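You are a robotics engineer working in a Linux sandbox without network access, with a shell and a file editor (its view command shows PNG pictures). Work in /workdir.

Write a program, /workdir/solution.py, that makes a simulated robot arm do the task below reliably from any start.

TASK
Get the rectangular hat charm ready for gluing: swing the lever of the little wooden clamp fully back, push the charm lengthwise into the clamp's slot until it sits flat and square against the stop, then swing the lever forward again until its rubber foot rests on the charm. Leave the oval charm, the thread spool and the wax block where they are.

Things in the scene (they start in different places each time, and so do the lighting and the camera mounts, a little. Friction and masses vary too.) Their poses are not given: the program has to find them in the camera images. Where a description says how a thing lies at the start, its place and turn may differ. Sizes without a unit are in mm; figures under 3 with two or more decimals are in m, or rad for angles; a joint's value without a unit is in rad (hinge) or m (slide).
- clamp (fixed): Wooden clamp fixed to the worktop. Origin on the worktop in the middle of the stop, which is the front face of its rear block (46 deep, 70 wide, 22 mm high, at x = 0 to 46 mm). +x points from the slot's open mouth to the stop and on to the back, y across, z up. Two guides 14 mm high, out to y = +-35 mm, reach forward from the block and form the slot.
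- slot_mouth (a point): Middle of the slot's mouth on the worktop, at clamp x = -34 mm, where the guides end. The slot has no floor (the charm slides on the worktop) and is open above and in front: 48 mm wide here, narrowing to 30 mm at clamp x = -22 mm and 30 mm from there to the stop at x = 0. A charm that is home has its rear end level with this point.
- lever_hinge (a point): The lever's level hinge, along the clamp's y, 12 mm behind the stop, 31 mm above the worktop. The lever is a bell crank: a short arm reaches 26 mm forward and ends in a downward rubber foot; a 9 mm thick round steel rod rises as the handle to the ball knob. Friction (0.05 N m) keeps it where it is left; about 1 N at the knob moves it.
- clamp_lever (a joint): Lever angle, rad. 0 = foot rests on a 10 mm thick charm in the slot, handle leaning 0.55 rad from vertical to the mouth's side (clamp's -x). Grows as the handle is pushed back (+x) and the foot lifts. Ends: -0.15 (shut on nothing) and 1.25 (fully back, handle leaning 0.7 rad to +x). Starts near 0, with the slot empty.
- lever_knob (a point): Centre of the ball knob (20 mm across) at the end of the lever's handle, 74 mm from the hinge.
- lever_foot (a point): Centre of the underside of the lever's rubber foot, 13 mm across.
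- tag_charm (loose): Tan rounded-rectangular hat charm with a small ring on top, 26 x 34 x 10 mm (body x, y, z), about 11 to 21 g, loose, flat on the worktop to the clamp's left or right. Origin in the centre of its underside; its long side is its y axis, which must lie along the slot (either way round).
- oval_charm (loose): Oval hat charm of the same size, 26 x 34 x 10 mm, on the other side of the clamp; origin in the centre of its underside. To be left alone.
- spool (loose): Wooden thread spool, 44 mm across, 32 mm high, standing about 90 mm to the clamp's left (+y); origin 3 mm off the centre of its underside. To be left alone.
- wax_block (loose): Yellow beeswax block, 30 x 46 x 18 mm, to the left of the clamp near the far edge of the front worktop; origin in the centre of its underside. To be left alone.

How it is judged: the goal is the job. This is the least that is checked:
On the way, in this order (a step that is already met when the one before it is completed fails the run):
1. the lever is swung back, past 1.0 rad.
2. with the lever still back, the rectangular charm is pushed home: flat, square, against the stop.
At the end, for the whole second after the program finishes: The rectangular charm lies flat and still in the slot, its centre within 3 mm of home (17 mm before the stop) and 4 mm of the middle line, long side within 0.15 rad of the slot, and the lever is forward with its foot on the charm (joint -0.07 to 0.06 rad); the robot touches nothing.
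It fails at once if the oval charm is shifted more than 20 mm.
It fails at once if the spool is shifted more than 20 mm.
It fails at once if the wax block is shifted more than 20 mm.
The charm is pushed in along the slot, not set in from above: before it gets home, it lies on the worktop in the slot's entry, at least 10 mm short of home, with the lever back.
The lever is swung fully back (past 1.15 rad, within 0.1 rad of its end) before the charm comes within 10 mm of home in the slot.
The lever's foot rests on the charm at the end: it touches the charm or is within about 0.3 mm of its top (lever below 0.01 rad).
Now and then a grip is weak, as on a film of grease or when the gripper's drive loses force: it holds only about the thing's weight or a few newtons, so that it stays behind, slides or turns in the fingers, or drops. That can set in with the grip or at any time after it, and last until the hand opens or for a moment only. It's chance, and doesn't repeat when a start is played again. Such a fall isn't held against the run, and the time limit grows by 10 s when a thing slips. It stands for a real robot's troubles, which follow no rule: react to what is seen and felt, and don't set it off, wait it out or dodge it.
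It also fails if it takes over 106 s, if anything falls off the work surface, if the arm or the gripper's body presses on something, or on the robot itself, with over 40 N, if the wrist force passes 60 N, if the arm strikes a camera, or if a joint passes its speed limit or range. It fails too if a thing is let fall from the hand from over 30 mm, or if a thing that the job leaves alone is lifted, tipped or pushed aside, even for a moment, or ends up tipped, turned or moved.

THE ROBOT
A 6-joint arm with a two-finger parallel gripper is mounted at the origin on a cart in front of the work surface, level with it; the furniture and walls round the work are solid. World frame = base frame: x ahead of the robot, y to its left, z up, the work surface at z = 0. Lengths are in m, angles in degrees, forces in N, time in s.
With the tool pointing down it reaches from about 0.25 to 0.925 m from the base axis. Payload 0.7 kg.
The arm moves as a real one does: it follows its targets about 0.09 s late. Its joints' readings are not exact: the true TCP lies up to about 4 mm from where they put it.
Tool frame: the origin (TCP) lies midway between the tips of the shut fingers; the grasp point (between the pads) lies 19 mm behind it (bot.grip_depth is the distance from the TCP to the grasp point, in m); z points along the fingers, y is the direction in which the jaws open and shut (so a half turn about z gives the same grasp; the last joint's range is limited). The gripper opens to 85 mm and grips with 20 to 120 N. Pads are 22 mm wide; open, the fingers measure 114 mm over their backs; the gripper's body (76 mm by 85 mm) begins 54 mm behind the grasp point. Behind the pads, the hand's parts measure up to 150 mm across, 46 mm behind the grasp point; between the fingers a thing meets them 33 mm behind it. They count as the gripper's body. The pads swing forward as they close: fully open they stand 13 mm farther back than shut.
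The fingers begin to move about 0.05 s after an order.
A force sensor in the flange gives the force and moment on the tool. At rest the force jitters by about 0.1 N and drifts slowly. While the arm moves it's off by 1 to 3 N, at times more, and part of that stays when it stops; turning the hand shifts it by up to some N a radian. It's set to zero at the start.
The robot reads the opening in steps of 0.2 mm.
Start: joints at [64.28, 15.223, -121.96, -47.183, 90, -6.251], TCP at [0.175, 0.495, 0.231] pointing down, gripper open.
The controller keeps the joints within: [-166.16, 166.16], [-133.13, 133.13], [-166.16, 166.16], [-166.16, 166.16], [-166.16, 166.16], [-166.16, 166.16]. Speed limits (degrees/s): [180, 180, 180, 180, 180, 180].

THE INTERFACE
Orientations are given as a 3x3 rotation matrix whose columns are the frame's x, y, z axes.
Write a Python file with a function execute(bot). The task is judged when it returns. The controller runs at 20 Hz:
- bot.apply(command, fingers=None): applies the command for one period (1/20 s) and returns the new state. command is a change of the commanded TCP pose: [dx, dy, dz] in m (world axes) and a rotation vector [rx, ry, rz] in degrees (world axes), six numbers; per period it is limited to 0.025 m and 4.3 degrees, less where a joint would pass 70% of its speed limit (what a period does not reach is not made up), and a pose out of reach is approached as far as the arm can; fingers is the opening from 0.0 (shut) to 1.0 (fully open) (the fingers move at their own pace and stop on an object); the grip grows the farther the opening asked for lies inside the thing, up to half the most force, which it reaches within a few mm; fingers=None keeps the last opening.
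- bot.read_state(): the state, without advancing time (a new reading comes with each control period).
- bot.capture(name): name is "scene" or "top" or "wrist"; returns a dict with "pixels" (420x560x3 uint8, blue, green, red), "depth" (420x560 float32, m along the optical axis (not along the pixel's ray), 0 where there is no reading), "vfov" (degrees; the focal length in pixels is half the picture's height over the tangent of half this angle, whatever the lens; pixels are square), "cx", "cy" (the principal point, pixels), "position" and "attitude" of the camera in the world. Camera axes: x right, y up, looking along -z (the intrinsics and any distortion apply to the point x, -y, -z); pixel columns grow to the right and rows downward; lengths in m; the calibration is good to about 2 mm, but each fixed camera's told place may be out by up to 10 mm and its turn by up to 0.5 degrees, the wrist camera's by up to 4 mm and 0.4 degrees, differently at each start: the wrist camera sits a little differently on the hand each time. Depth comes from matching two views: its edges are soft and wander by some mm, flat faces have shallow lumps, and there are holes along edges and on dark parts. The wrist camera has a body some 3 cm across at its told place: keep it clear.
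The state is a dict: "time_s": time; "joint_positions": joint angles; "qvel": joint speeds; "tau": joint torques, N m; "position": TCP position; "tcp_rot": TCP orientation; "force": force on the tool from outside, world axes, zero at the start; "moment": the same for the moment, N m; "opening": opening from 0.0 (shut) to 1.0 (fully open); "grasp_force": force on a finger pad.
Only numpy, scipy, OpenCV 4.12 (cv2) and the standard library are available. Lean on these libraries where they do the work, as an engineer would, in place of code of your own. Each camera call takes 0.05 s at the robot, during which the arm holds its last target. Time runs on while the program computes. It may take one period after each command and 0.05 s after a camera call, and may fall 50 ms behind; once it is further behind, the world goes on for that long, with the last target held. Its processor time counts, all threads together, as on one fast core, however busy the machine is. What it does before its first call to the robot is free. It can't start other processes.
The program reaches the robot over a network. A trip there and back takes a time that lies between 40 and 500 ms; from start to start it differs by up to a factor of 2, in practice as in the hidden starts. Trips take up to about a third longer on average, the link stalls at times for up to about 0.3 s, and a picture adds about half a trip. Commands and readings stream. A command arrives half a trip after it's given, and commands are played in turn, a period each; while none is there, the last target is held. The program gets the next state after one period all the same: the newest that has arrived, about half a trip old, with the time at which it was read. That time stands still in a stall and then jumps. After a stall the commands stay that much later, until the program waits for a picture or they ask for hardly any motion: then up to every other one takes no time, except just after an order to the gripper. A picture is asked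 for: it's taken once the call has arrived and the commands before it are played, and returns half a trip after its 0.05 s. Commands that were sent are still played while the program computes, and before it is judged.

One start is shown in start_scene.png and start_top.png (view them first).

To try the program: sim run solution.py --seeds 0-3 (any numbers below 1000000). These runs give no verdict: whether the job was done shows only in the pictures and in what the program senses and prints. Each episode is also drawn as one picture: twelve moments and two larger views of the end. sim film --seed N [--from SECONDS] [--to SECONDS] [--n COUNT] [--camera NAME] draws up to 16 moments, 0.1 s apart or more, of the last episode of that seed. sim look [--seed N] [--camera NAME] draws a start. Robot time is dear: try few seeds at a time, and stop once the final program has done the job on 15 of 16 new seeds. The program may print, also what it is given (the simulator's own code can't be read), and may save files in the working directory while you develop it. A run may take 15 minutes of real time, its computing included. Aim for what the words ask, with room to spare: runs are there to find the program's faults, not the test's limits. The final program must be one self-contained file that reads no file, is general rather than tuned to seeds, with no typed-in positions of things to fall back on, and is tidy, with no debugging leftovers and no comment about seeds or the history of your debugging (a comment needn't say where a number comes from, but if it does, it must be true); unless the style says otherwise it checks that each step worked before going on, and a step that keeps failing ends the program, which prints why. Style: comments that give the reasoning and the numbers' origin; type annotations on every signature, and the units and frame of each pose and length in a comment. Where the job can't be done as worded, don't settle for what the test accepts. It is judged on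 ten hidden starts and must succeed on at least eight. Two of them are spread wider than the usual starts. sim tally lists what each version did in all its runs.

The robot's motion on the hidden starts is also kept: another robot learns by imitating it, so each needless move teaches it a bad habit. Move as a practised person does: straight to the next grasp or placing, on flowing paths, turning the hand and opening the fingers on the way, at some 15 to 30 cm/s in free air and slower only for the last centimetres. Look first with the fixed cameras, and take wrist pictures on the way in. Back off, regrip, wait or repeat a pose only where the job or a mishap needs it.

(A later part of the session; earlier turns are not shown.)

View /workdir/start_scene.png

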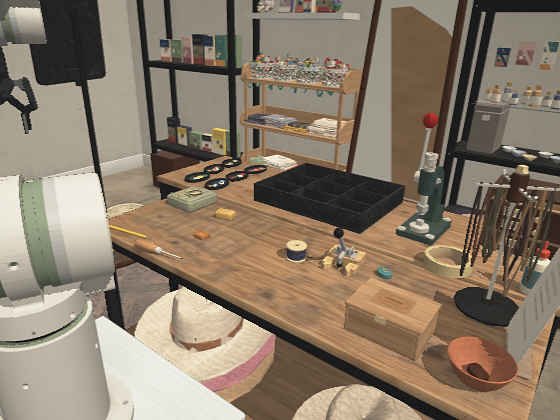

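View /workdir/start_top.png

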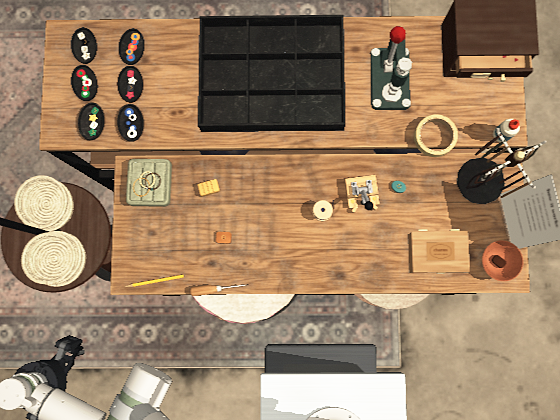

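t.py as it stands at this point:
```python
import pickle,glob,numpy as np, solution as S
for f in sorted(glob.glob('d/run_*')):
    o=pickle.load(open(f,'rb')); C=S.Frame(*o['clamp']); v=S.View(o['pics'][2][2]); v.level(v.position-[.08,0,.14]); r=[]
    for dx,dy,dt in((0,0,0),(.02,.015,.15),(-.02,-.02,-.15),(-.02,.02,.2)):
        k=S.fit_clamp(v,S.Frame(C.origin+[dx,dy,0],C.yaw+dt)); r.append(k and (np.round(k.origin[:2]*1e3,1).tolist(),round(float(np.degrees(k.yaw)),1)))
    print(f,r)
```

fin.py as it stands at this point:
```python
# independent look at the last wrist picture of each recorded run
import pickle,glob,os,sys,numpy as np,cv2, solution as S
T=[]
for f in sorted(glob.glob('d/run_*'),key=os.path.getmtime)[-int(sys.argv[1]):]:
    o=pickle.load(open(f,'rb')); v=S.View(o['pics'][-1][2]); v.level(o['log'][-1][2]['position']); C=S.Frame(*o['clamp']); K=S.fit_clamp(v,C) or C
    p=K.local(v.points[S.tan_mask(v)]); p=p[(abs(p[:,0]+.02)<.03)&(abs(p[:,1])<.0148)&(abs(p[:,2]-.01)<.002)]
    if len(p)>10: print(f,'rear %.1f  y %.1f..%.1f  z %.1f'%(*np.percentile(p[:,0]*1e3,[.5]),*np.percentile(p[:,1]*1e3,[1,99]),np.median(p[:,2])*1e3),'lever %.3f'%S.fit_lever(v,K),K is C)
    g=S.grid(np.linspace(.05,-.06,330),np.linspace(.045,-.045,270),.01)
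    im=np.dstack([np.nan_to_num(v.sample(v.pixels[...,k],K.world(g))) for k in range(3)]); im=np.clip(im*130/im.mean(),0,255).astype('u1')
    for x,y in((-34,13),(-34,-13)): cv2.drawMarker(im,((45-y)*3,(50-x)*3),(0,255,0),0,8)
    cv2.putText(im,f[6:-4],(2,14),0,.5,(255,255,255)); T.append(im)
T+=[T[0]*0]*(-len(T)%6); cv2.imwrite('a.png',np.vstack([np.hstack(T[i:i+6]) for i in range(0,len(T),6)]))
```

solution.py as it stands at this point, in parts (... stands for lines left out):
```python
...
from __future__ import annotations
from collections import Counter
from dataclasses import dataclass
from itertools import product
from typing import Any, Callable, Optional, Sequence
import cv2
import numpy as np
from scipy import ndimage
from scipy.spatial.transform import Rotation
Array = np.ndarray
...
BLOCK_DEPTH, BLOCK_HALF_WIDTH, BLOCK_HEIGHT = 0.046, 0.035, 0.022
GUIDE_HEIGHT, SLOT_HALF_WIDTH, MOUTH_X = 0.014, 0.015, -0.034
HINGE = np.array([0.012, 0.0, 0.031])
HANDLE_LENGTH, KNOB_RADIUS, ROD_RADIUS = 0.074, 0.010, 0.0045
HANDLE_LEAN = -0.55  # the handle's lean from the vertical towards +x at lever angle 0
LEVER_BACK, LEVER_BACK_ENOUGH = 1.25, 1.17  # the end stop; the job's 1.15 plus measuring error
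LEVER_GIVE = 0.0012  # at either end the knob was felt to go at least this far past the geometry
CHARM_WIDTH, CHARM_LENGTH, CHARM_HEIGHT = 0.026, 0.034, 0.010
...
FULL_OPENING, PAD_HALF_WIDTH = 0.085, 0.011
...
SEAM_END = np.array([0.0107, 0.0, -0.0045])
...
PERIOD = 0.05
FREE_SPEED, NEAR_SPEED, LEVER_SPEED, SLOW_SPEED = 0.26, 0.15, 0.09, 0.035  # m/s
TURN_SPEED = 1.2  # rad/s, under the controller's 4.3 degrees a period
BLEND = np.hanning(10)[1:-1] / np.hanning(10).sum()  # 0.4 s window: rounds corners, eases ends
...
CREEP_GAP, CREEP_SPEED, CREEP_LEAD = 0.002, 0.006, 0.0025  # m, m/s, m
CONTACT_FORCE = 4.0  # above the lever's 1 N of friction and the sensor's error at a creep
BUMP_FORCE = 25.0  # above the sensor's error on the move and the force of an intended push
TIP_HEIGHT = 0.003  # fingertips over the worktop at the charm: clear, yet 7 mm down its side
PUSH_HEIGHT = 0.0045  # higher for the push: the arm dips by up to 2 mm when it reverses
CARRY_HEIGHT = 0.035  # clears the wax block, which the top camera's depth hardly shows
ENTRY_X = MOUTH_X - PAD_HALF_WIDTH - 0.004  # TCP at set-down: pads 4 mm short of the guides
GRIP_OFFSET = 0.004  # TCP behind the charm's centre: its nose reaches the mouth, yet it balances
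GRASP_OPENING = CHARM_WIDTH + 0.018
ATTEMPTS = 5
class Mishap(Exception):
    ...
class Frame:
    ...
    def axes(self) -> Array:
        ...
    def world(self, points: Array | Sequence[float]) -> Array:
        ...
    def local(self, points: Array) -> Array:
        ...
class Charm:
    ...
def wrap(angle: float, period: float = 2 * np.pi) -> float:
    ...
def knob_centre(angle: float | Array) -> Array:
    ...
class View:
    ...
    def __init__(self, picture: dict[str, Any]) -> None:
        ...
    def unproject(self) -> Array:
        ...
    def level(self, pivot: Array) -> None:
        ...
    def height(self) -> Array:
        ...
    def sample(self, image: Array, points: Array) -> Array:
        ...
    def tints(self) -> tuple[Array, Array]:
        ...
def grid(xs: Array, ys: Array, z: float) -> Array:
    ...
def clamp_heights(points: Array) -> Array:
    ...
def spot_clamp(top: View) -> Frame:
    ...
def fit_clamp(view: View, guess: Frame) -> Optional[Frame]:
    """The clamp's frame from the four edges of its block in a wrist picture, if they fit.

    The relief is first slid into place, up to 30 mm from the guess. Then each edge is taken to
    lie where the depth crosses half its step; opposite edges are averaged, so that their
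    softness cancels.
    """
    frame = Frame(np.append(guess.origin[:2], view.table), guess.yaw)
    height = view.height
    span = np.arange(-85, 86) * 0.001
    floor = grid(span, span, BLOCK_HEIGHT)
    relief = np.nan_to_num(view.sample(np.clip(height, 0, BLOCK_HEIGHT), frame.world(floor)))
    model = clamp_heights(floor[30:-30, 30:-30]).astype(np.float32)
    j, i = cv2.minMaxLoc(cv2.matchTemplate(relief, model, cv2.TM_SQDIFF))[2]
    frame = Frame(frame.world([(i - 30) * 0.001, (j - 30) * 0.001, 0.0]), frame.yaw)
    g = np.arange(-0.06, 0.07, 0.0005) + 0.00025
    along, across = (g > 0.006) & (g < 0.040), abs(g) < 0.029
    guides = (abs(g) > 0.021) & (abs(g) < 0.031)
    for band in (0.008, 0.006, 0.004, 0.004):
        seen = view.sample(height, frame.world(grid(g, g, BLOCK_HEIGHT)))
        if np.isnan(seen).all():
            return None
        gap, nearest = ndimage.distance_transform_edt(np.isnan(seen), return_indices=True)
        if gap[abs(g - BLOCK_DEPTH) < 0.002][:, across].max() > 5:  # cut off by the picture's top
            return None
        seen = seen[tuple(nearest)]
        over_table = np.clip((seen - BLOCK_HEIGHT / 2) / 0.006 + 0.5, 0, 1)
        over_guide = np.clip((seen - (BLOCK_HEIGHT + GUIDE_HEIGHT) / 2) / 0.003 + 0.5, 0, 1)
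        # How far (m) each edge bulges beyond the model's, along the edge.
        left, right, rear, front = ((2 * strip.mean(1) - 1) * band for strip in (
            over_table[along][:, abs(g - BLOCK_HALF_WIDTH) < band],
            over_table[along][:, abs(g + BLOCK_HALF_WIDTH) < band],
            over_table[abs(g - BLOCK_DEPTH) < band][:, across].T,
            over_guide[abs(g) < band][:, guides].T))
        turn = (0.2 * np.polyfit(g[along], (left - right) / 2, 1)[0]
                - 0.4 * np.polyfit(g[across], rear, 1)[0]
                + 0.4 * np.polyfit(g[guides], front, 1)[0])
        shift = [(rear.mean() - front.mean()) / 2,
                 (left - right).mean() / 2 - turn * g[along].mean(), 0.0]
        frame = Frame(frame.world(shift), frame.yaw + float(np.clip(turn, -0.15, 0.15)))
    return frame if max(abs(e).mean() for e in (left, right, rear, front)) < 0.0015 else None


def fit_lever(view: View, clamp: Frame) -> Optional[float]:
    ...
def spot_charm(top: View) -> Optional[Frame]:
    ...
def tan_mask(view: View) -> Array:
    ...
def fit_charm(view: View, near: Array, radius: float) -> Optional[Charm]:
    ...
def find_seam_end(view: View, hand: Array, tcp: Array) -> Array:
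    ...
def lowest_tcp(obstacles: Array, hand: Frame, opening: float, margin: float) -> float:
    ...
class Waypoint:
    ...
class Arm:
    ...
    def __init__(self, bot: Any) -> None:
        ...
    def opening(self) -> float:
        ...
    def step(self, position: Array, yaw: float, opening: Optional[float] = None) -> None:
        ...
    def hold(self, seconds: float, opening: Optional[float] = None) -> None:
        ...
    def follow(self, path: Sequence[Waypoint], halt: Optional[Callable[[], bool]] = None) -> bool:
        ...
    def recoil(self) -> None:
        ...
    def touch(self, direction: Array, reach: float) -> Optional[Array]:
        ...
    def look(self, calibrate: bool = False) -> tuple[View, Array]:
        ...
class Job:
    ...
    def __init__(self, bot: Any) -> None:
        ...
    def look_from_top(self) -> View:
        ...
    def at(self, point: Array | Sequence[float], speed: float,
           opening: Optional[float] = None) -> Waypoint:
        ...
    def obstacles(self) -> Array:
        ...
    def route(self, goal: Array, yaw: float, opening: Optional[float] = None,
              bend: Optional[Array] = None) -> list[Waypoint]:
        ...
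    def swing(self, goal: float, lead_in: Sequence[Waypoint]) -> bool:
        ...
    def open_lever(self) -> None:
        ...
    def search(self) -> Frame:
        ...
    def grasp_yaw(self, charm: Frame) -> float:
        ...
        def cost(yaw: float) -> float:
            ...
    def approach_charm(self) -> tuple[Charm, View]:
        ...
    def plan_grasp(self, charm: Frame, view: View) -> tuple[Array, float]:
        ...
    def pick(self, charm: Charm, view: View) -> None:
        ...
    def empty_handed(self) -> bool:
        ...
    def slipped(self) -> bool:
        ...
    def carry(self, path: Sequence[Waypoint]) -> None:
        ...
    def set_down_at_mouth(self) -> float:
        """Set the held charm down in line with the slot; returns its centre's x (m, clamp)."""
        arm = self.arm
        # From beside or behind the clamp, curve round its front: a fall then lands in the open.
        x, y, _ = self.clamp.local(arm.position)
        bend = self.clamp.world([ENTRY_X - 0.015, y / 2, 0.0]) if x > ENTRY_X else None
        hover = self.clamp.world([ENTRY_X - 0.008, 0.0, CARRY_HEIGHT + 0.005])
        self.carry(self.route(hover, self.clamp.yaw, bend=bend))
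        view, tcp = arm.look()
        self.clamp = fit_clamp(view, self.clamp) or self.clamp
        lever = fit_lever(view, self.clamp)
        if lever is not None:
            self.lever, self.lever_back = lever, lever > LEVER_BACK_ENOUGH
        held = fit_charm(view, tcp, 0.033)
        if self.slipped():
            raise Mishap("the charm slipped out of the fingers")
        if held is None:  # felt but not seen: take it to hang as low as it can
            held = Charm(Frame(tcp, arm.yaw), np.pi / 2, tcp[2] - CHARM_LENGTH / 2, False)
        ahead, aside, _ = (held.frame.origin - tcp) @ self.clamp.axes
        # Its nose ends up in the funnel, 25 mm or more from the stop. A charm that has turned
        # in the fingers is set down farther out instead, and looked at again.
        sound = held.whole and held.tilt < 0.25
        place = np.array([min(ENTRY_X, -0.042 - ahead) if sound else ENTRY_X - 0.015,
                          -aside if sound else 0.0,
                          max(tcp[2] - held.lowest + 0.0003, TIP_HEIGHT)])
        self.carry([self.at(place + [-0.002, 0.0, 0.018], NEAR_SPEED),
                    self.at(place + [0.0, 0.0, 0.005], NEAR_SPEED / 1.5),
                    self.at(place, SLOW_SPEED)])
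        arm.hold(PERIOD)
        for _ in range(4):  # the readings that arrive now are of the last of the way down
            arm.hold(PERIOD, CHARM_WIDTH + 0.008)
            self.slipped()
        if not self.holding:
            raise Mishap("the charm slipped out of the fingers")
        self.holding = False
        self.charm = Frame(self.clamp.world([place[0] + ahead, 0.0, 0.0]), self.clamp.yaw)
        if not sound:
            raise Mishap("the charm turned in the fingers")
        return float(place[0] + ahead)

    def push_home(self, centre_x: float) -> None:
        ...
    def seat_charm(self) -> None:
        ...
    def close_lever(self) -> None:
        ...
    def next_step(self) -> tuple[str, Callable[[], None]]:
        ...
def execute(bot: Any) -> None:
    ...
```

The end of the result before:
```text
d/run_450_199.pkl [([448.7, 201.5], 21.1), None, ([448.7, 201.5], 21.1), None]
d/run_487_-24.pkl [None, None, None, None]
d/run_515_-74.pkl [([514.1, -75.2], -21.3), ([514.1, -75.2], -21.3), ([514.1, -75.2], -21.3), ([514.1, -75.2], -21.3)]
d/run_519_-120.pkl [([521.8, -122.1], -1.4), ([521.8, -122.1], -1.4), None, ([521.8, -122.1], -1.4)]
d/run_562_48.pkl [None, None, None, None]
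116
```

```bash
cd /workdir; cat > ed.py <<'E'
s=open('solution.py').read()
def R(a,b):
    global s
    assert s.count(a)==1,(s.count(a),a); s=s.replace(a,b)
R('''        if gap[abs(g - BLOCK_DEPTH) < 0.002][:, across].max() > 5:  # cut off by the picture's top
            return None
''','')
R('''    return frame if max(abs(e).mean() for e in (left, right, rear, front)) < 0.0015 else None''','''    cut_off = gap[abs(g - BLOCK_DEPTH) < 0.002][:, across].max() > 5  # by the picture's top edge
    misfit = max(abs(edge).mean() for edge in (left, right, rear, front))
    return None if cut_off or misfit > 0.0015 else frame''')
open('solution.py','w').write(s)
E
python3 ed.py; python3 t.py; cat > t2.py <<'E'
import pickle,glob,numpy as np,cv2, solution as S
o=pickle.load(open(sorted(glob.glob('d/cap*'))[0],'rb'))
c=dict(o['top']); P=S.View(c); d=(P.position[2]/-(P.rays@P.attitude.T)[...,2]).astype('f4')+np.random.randn(420,560).astype('f4')*.001
T=[]
for s in range(100,180):
    c['pixels']=cv2.imread(f'looks/s{s}.png'); c['depth']=d.copy(); c['depth'][:150]=0; c['depth'][300:]=0;c['depth'][:,:110]=0
    v=S.View(c); v.level(v.position); ch=S.spot_charm(v); im=c['pixels'].copy()
    if ch is None: print(s,'none')
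    else:
        p=(ch.origin-v.position)@v.attitude; uv=v.principal+v.focal*p[:2]*[-1,1]/p[2]; cv2.circle(im,tuple(uv.astype(int).tolist()),14,(255,0,0),1)
    im=im[135:305,140:500].copy(); cv2.putText(im,str(s),(3,15),0,.55,(0,0,255),2); T.append(im)
for n,k0 in(('a',0),('b',40)): cv2.imwrite(n+'.png',np.vstack([np.hstack(T[k:k+5]) for k in range(k0,k0+40,5)]))
E
python3 t2.py
```

View /workdir/a.png

View /workdir/b.png

```text
d/run_450_199.pkl [([448.7, 201.5], 21.1), ([448.7, 201.5], 21.1), ([448.7, 201.5], 21.1), ([448.7, 201.5], 21.1)]
d/run_487_-24.pkl [None, None, None, None]
d/run_515_-74.pkl [([514.1, -75.2], -21.3), ([514.1, -75.2], -21.3), ([514.1, -75.2], -21.3), ([514.1, -75.2], -21.3)]
d/run_519_-120.pkl [([521.8, -122.1], -1.4), ([521.8, -122.1], -1.4), ([521.8, -122.1], -1.4), ([521.8, -122.1], -1.4)]
d/run_562_48.pkl [None, None, None, None]
```

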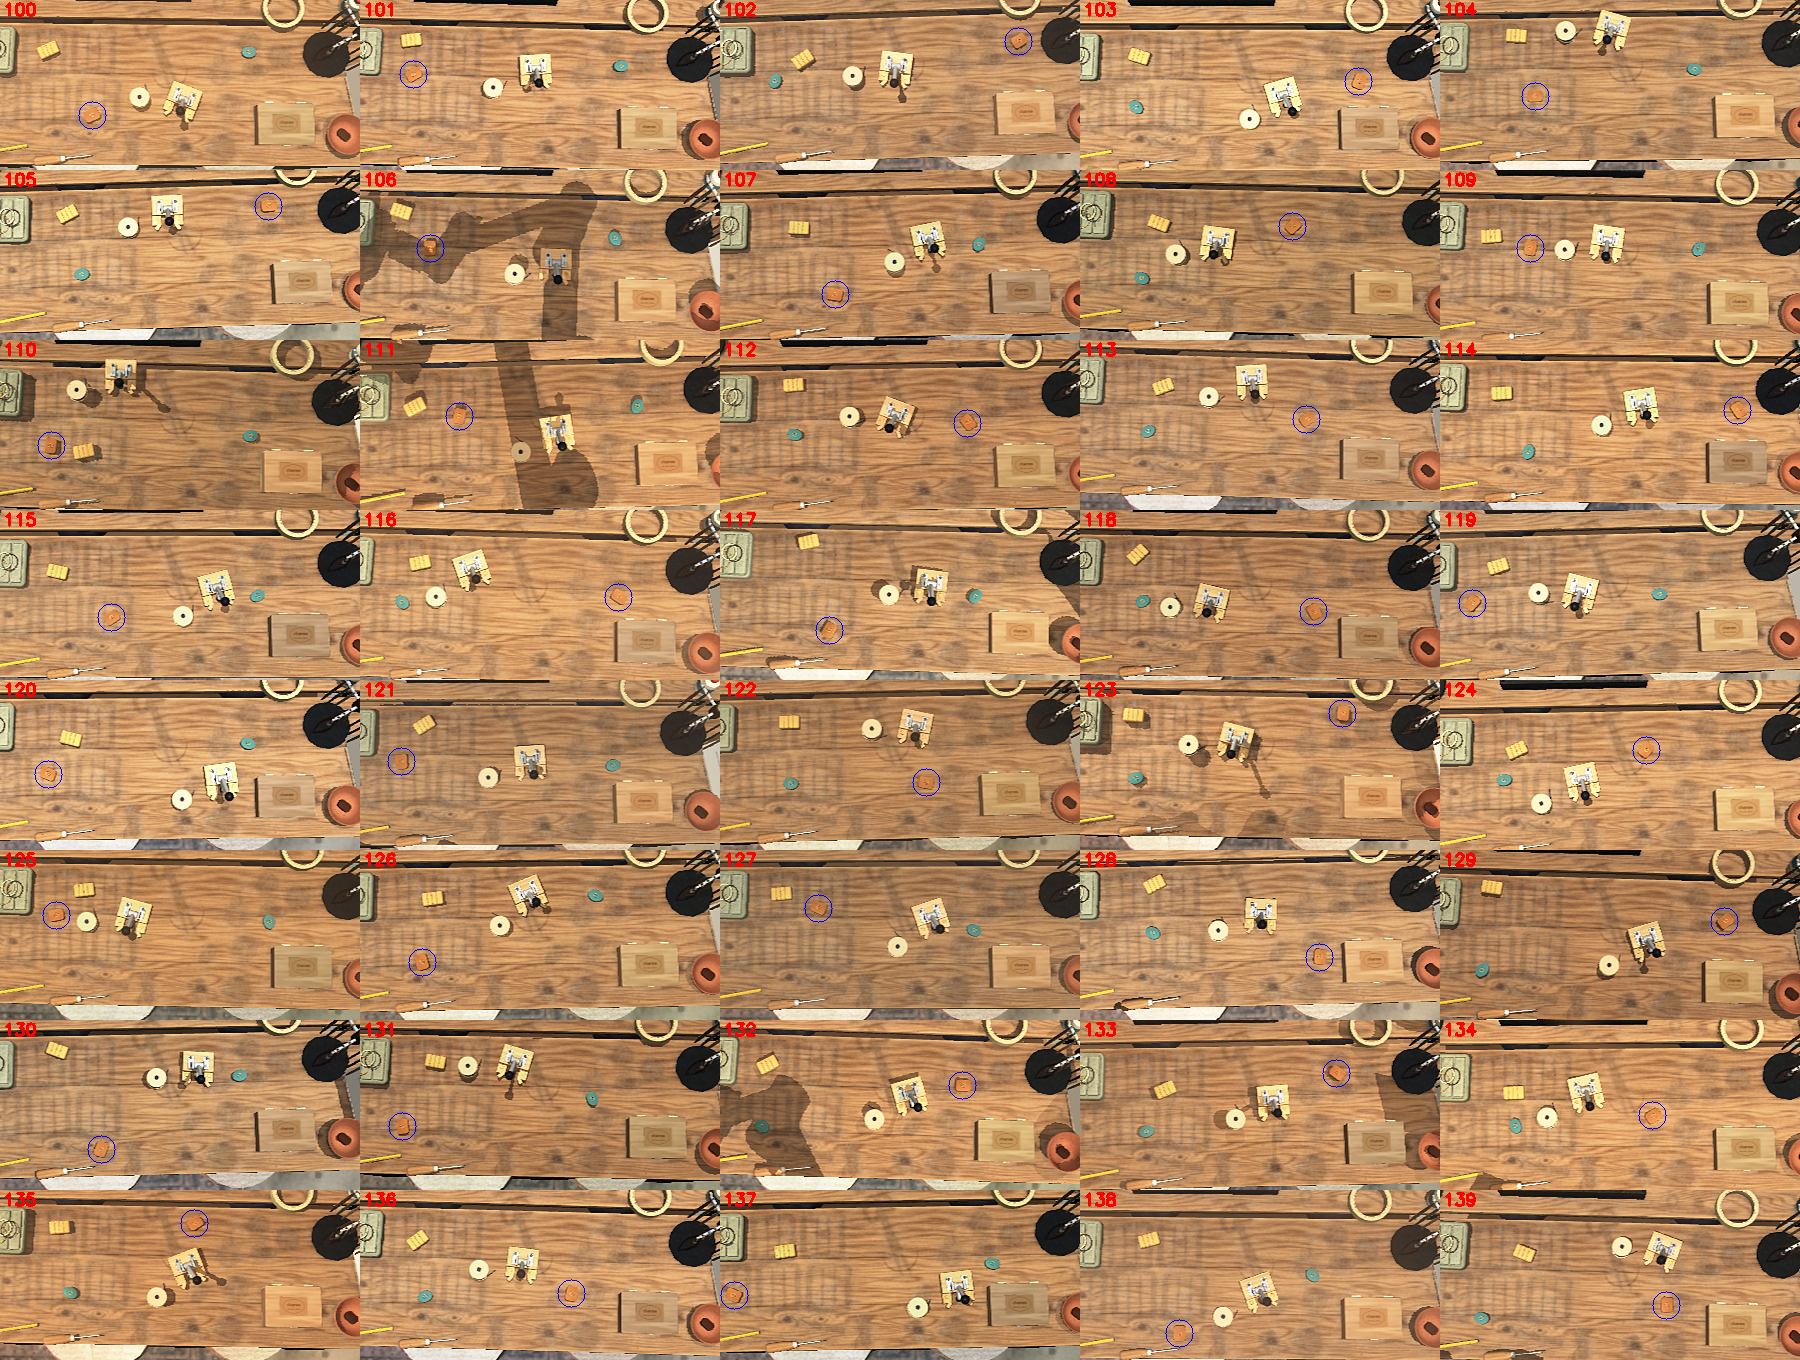

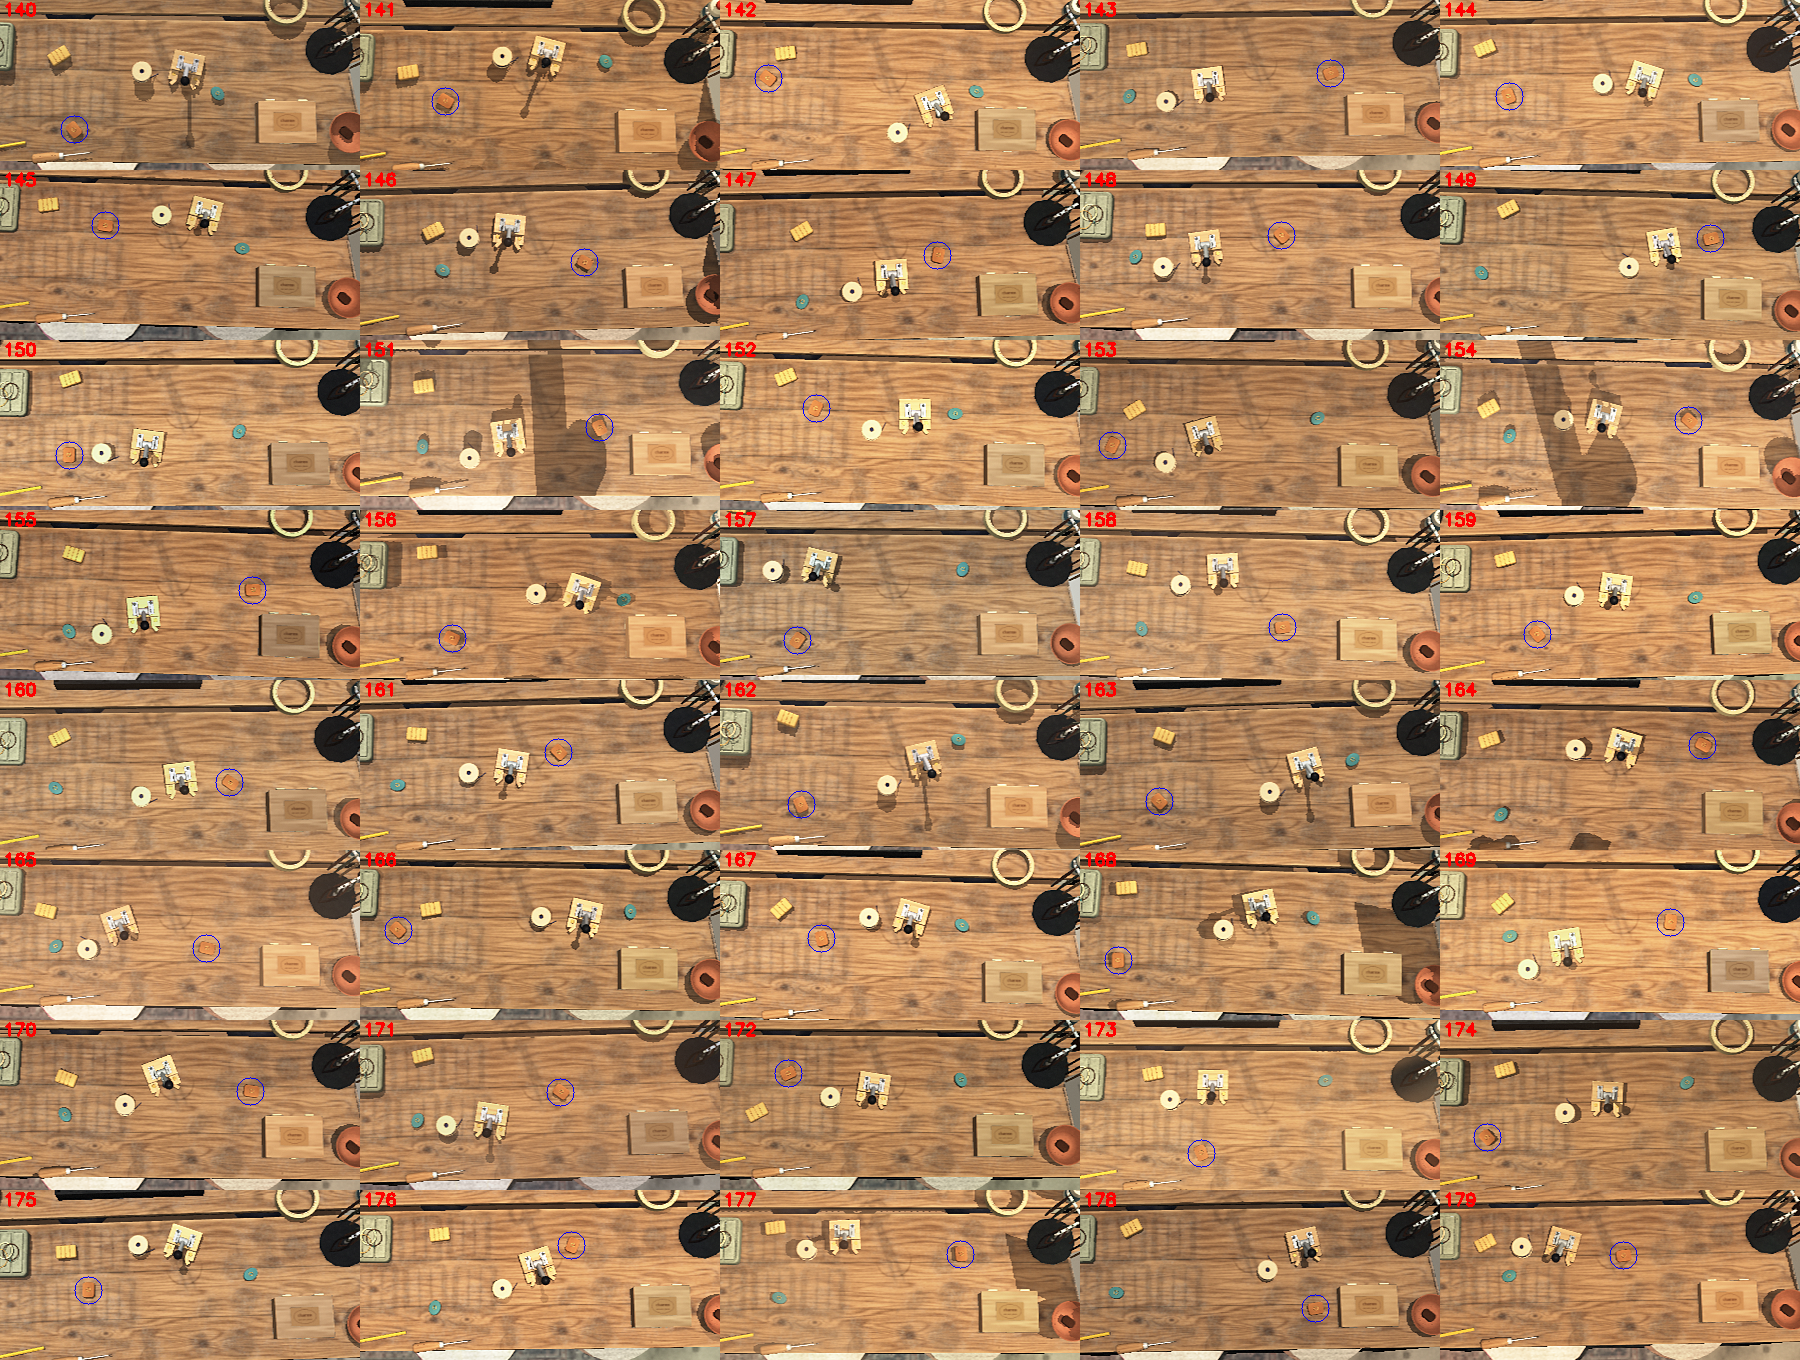

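```bash
cd /workdir; cat > ed.py <<'E'
s=open('solution.py').read()
def R(a,b):
    global s
    assert s.count(a)==1,(s.count(a),a); s=s.replace(a,b)
R('''        bend = self.clamp.world([ENTRY_X - 0.015, y / 2, 0.0]) if x > ENTRY_X else None
''','''        berth = np.copysign(max(abs(y) / 2, x - ENTRY_X), y)
        bend = self.clamp.world([ENTRY_X - 0.015, berth, 0.0]) if x > ENTRY_X else None
''')
open('solution.py','w').write(s)
E
python3 ed.py; rm d/run_562_48.pkl d/run_450_199.pkl; cat solution.py devtail.py > dev.py; sim run dev.py --seeds 22,128,135,142,176,102; python3 fin.py 6
```

View /workdir/a.png

```text
seed 22: ran (24.35 s, 0.15 s of it while the program computed)
  peaks (forces smoothed over 0.04 s; joint_speed as a share of its limit): {'wrist_N': 16.05, 'joint_speed': 0.48}
  printed:
      0.8 spot_clamp [562.  48.   0.] 5.0
      0.8 spot_charm [470.9 -62.3   5. ] 62.8
      3.8 find_seam_end [ 9.5  0.8 -3. ]
      3.8 fit_clamp [574.5  58.5  -1.2] 8.2
      3.8 fit_lever -0.104
      7.0 touch 0.33 mm past expected steps 23
      8.9 fit_charm [485.3 -53.5   4.3] -117.5 tilt 0.01 low -0.2 whole True table -0.6
     12.1 fit_clamp None
     12.1 fit_lever 1.244
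     12.1 fit_charm [515.3  50.6  36.8] -170.8 tilt 0.09 low 30.9 whole True table -0.6
     16.2 touch 0.42 mm past expected steps 18
     19.9 touch -0.71 mm past expected steps 17
     21.2 fit_lever 0.0
    Done: the charm is against the stop and the foot rests on it.
      peak along -13.2;  peak along -11.9;  peak along -9.7;/workdir/d/run_574_58.pkl
seed 128: ran (29.17 s, 0.1 s of it while the program computed)
  peaks (forces smoothed over 0.04 s; joint_speed as a share of its limit): {'wrist_N': 40.51, 'joint_speed': 0.33}
  printed:
      0.6 spot_clamp [514.   0.   0.] 0.0
      0.6 spot_charm [ 425.2 -130.1    5. ] 173.2
      3.6 find_seam_end [13.3  2.5 -2.7]
      3.6 fit_clamp [514.5   7.1  -0.3] -4.1
      3.6 fit_lever 0.052
      6.4 touch 0.15 mm past expected steps 16
      8.1 fit_charm [ 429.6 -123.5    5.5] 176.8 tilt 0.00 low -0.1 whole True table 0.6
    While seating the charm: the hand met something on its way.
     10.8 fit_charm [ 429.3 -123.4    5.5] 173.3 tilt 0.00 low -0.1 whole True table 0.5
    While seating the charm: the hand met something on its way.
     13.7 fit_charm [ 429.5 -123.3    5.5] 173.0 tilt 0.00 low -0.1 whole True table 0.5
    While seating the charm: the hand met something on its way.
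     17.1 fit_clamp None
     17.1 fit_lever 1.236
     17.1 fit_charm [458.5   8.7  36.3] 178.1 tilt 0.02 low 30.3 whole True table 0.7
     21.0 touch 0.09 mm past expected steps 17
     25.0 touch -0.05 mm past expected steps 21
     26.2 fit_lever -0.008
    Done: the charm is against the stop and the foot rests on it.
      peak along -11.7;  peak along -12.3;  peak along -8.1;/workdir/d/run_515_7.pkl
seed 135: ran (25.37 s, 0.09 s of it while the program computed)
  peaks (forces smoothed over 0.04 s; joint_speed as a share of its limit): {'wrist_N': 16.15, 'joint_speed': 0.47}
  printed:
      0.8 spot_clamp [488. -12.   0.] 30.0
      0.8 spot_charm [598.1 -23.6   5. ] 123.8
      4.1 find_seam_end [ 9.8 -1.  -0.7]
      4.1 fit_clamp [490.8  -5.1  -0.2] 23.2
      4.1 fit_lever -0.084
      7.1 touch -0.10 mm past expected steps 18
      9.3 fit_charm [606.4 -19.1   4.6] 123.5 tilt 0.00 low -0.1 whole True table -0.4
     13.1 fit_clamp None
     13.1 fit_lever 1.24
     13.1 fit_charm [446.  -30.   44.5] -156.2 tilt 0.01 low 39.1 whole True table 0.3
     17.0 touch 0.11 mm past expected steps 19
     20.9 touch -0.16 mm past expected steps 20
     22.2 fit_lever -0.012
    Done: the charm is against the stop and the foot rests on it.
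      peak along -11.7;  peak along -12.9;  peak along -9.8;/workdir/d/run_491_-5.pkl
seed 142: ran (25.94 s, 0.12 s of it while the program computed)
  peaks (forces smoothed over 0.04 s; joint_speed as a share of its limit): {'wrist_N': 13.46, 'joint_speed': 0.37}
  printed:
      0.7 spot_clamp [458. -86.   0.] 25.0
      0.7 spot_charm [521.1 292.7   5. ] 55.9
      4.1 find_seam_end [ 8.7  1.5 -5. ]
      4.1 fit_clamp [458.5 -84.1   0.5] 21.2
      4.1 fit_lever 0.02
      6.9 touch 0.81 mm past expected steps 18
      9.3 fit_charm [524.2 291.1   5. ] -123.9 tilt 0.00 low -0.2 whole True table 0.2
     13.7 fit_clamp None
     13.7 fit_lever 1.252
     13.7 fit_charm [ 403.3 -103.8   43.8] -157.3 tilt 0.00 low 37.9 whole True table 0.9
     17.8 touch 0.65 mm past expected steps 17
     21.7 touch -0.51 mm past expected steps 20
     22.9 fit_lever -0.004
    Done: the charm is against the stop and the foot rests on it.
      peak along -10.8;  peak along -11.1;  peak along -8.5;/workdir/d/run_458_-84.pkl
seed 176: ran (24.45 s, 0.07 s of it while the program computed)
  peaks (forces smoothed over 0.04 s; joint_speed as a share of its limit): {'wrist_N': 15.31, 'joint_speed': 0.36}
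  printed:
      0.8 spot_clamp [500.  30.   0.] 20.0
      0.8 spot_charm [554.1 -45.1   5. ] 159.9
      4.0 find_seam_end [ 9.5  3.  -1.2]
      4.0 fit_clamp [501.9  34.   -1.3] 17.2
      4.0 fit_lever -0.136
      7.0 touch -0.23 mm past expected steps 17
      8.6 fit_charm [559.5 -44.6   4. ] 155.7 tilt 0.00 low -0.1 whole True table -1.0
     12.1 fit_clamp None
     12.1 fit_lever 1.236
     12.1 fit_charm [453.9  15.6  43.4] -160.5 tilt 0.01 low 38.7 whole True table -0.4
     15.9 touch 0.07 mm past expected steps 18
     19.9 touch -0.32 mm past expected steps 20
     21.2 fit_lever -0.008
    Done: the charm is against the stop and the foot rests on it.
      peak along -12.1;  peak along -13.4;  peak along -9.1;/workdir/d/run_502_34.pkl
seed 102: ran (26.29 s, 0.21 s of it while the program computed)
  peaks (forces smoothed over 0.04 s; joint_speed as a share of its limit): {'wrist_N': 14.8, 'joint_speed': 0.32}
  printed:
      0.9 spot_clamp [516.  44.   0.] -10.0
      0.9 spot_charm [ 577.6 -237.2    5. ] 125.3
      3.8 find_seam_end [12.3 -0.5 -0.2]
      3.8 fit_clamp [515.   46.    0.3] -8.3
      3.8 fit_lever -0.116
      7.1 touch 0.49 mm past expected steps 23
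      9.3 fit_charm [ 582.2 -238.6    5. ] 120.1 tilt 0.01 low -0.3 whole True table 0.1
     13.8 fit_clamp None
     13.8 fit_lever 1.244
     13.8 fit_charm [462.5  50.   44.1] 173.8 tilt 0.00 low 38.4 whole True table 0.7
     17.8 touch 0.18 mm past expected steps 20
     21.8 touch -0.00 mm past expected steps 22
     23.1 fit_lever -0.004
    Done: the charm is against the stop and the foot rests on it.
      peak along -11.3;  peak along -11.3;  peak along -7.3;/workdir/d/run_515_46.pkl
seed 22 drawn, picture: /workdir/pics/film_17_22.png
seed 102 drawn, picture: /workdir/pics/film_17_102.png
seed 128 drawn, picture: /workdir/pics/film_17_128.png
seed 135 drawn, picture: /workdir/pics/film_17_135.png
seed 142 drawn, picture: /workdir/pics/film_17_142.png
seed 176 drawn, picture: /workdir/pics/film_17_176.png
6 run
d/run_491_-5.pkl rear -34.1  y -9.2..13.5  z 10.0 lever -0.008 False
d/run_574_58.pkl rear -34.0  y -10.2..12.9  z 10.0 lever -0.004 False
d/run_458_-84.pkl rear -33.8  y -9.9..12.7  z 9.9 lever -0.004 False
d/run_515_7.pkl rear -33.0  y 6.7..11.3  z 9.9 lever -0.004 False
d/run_502_34.pkl rear -34.2  y -10.4..12.9  z 10.1 lever -0.004 False
d/run_515_46.pkl rear -34.1  y -10.3..12.4  z 10.0 lever -0.012 False
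```

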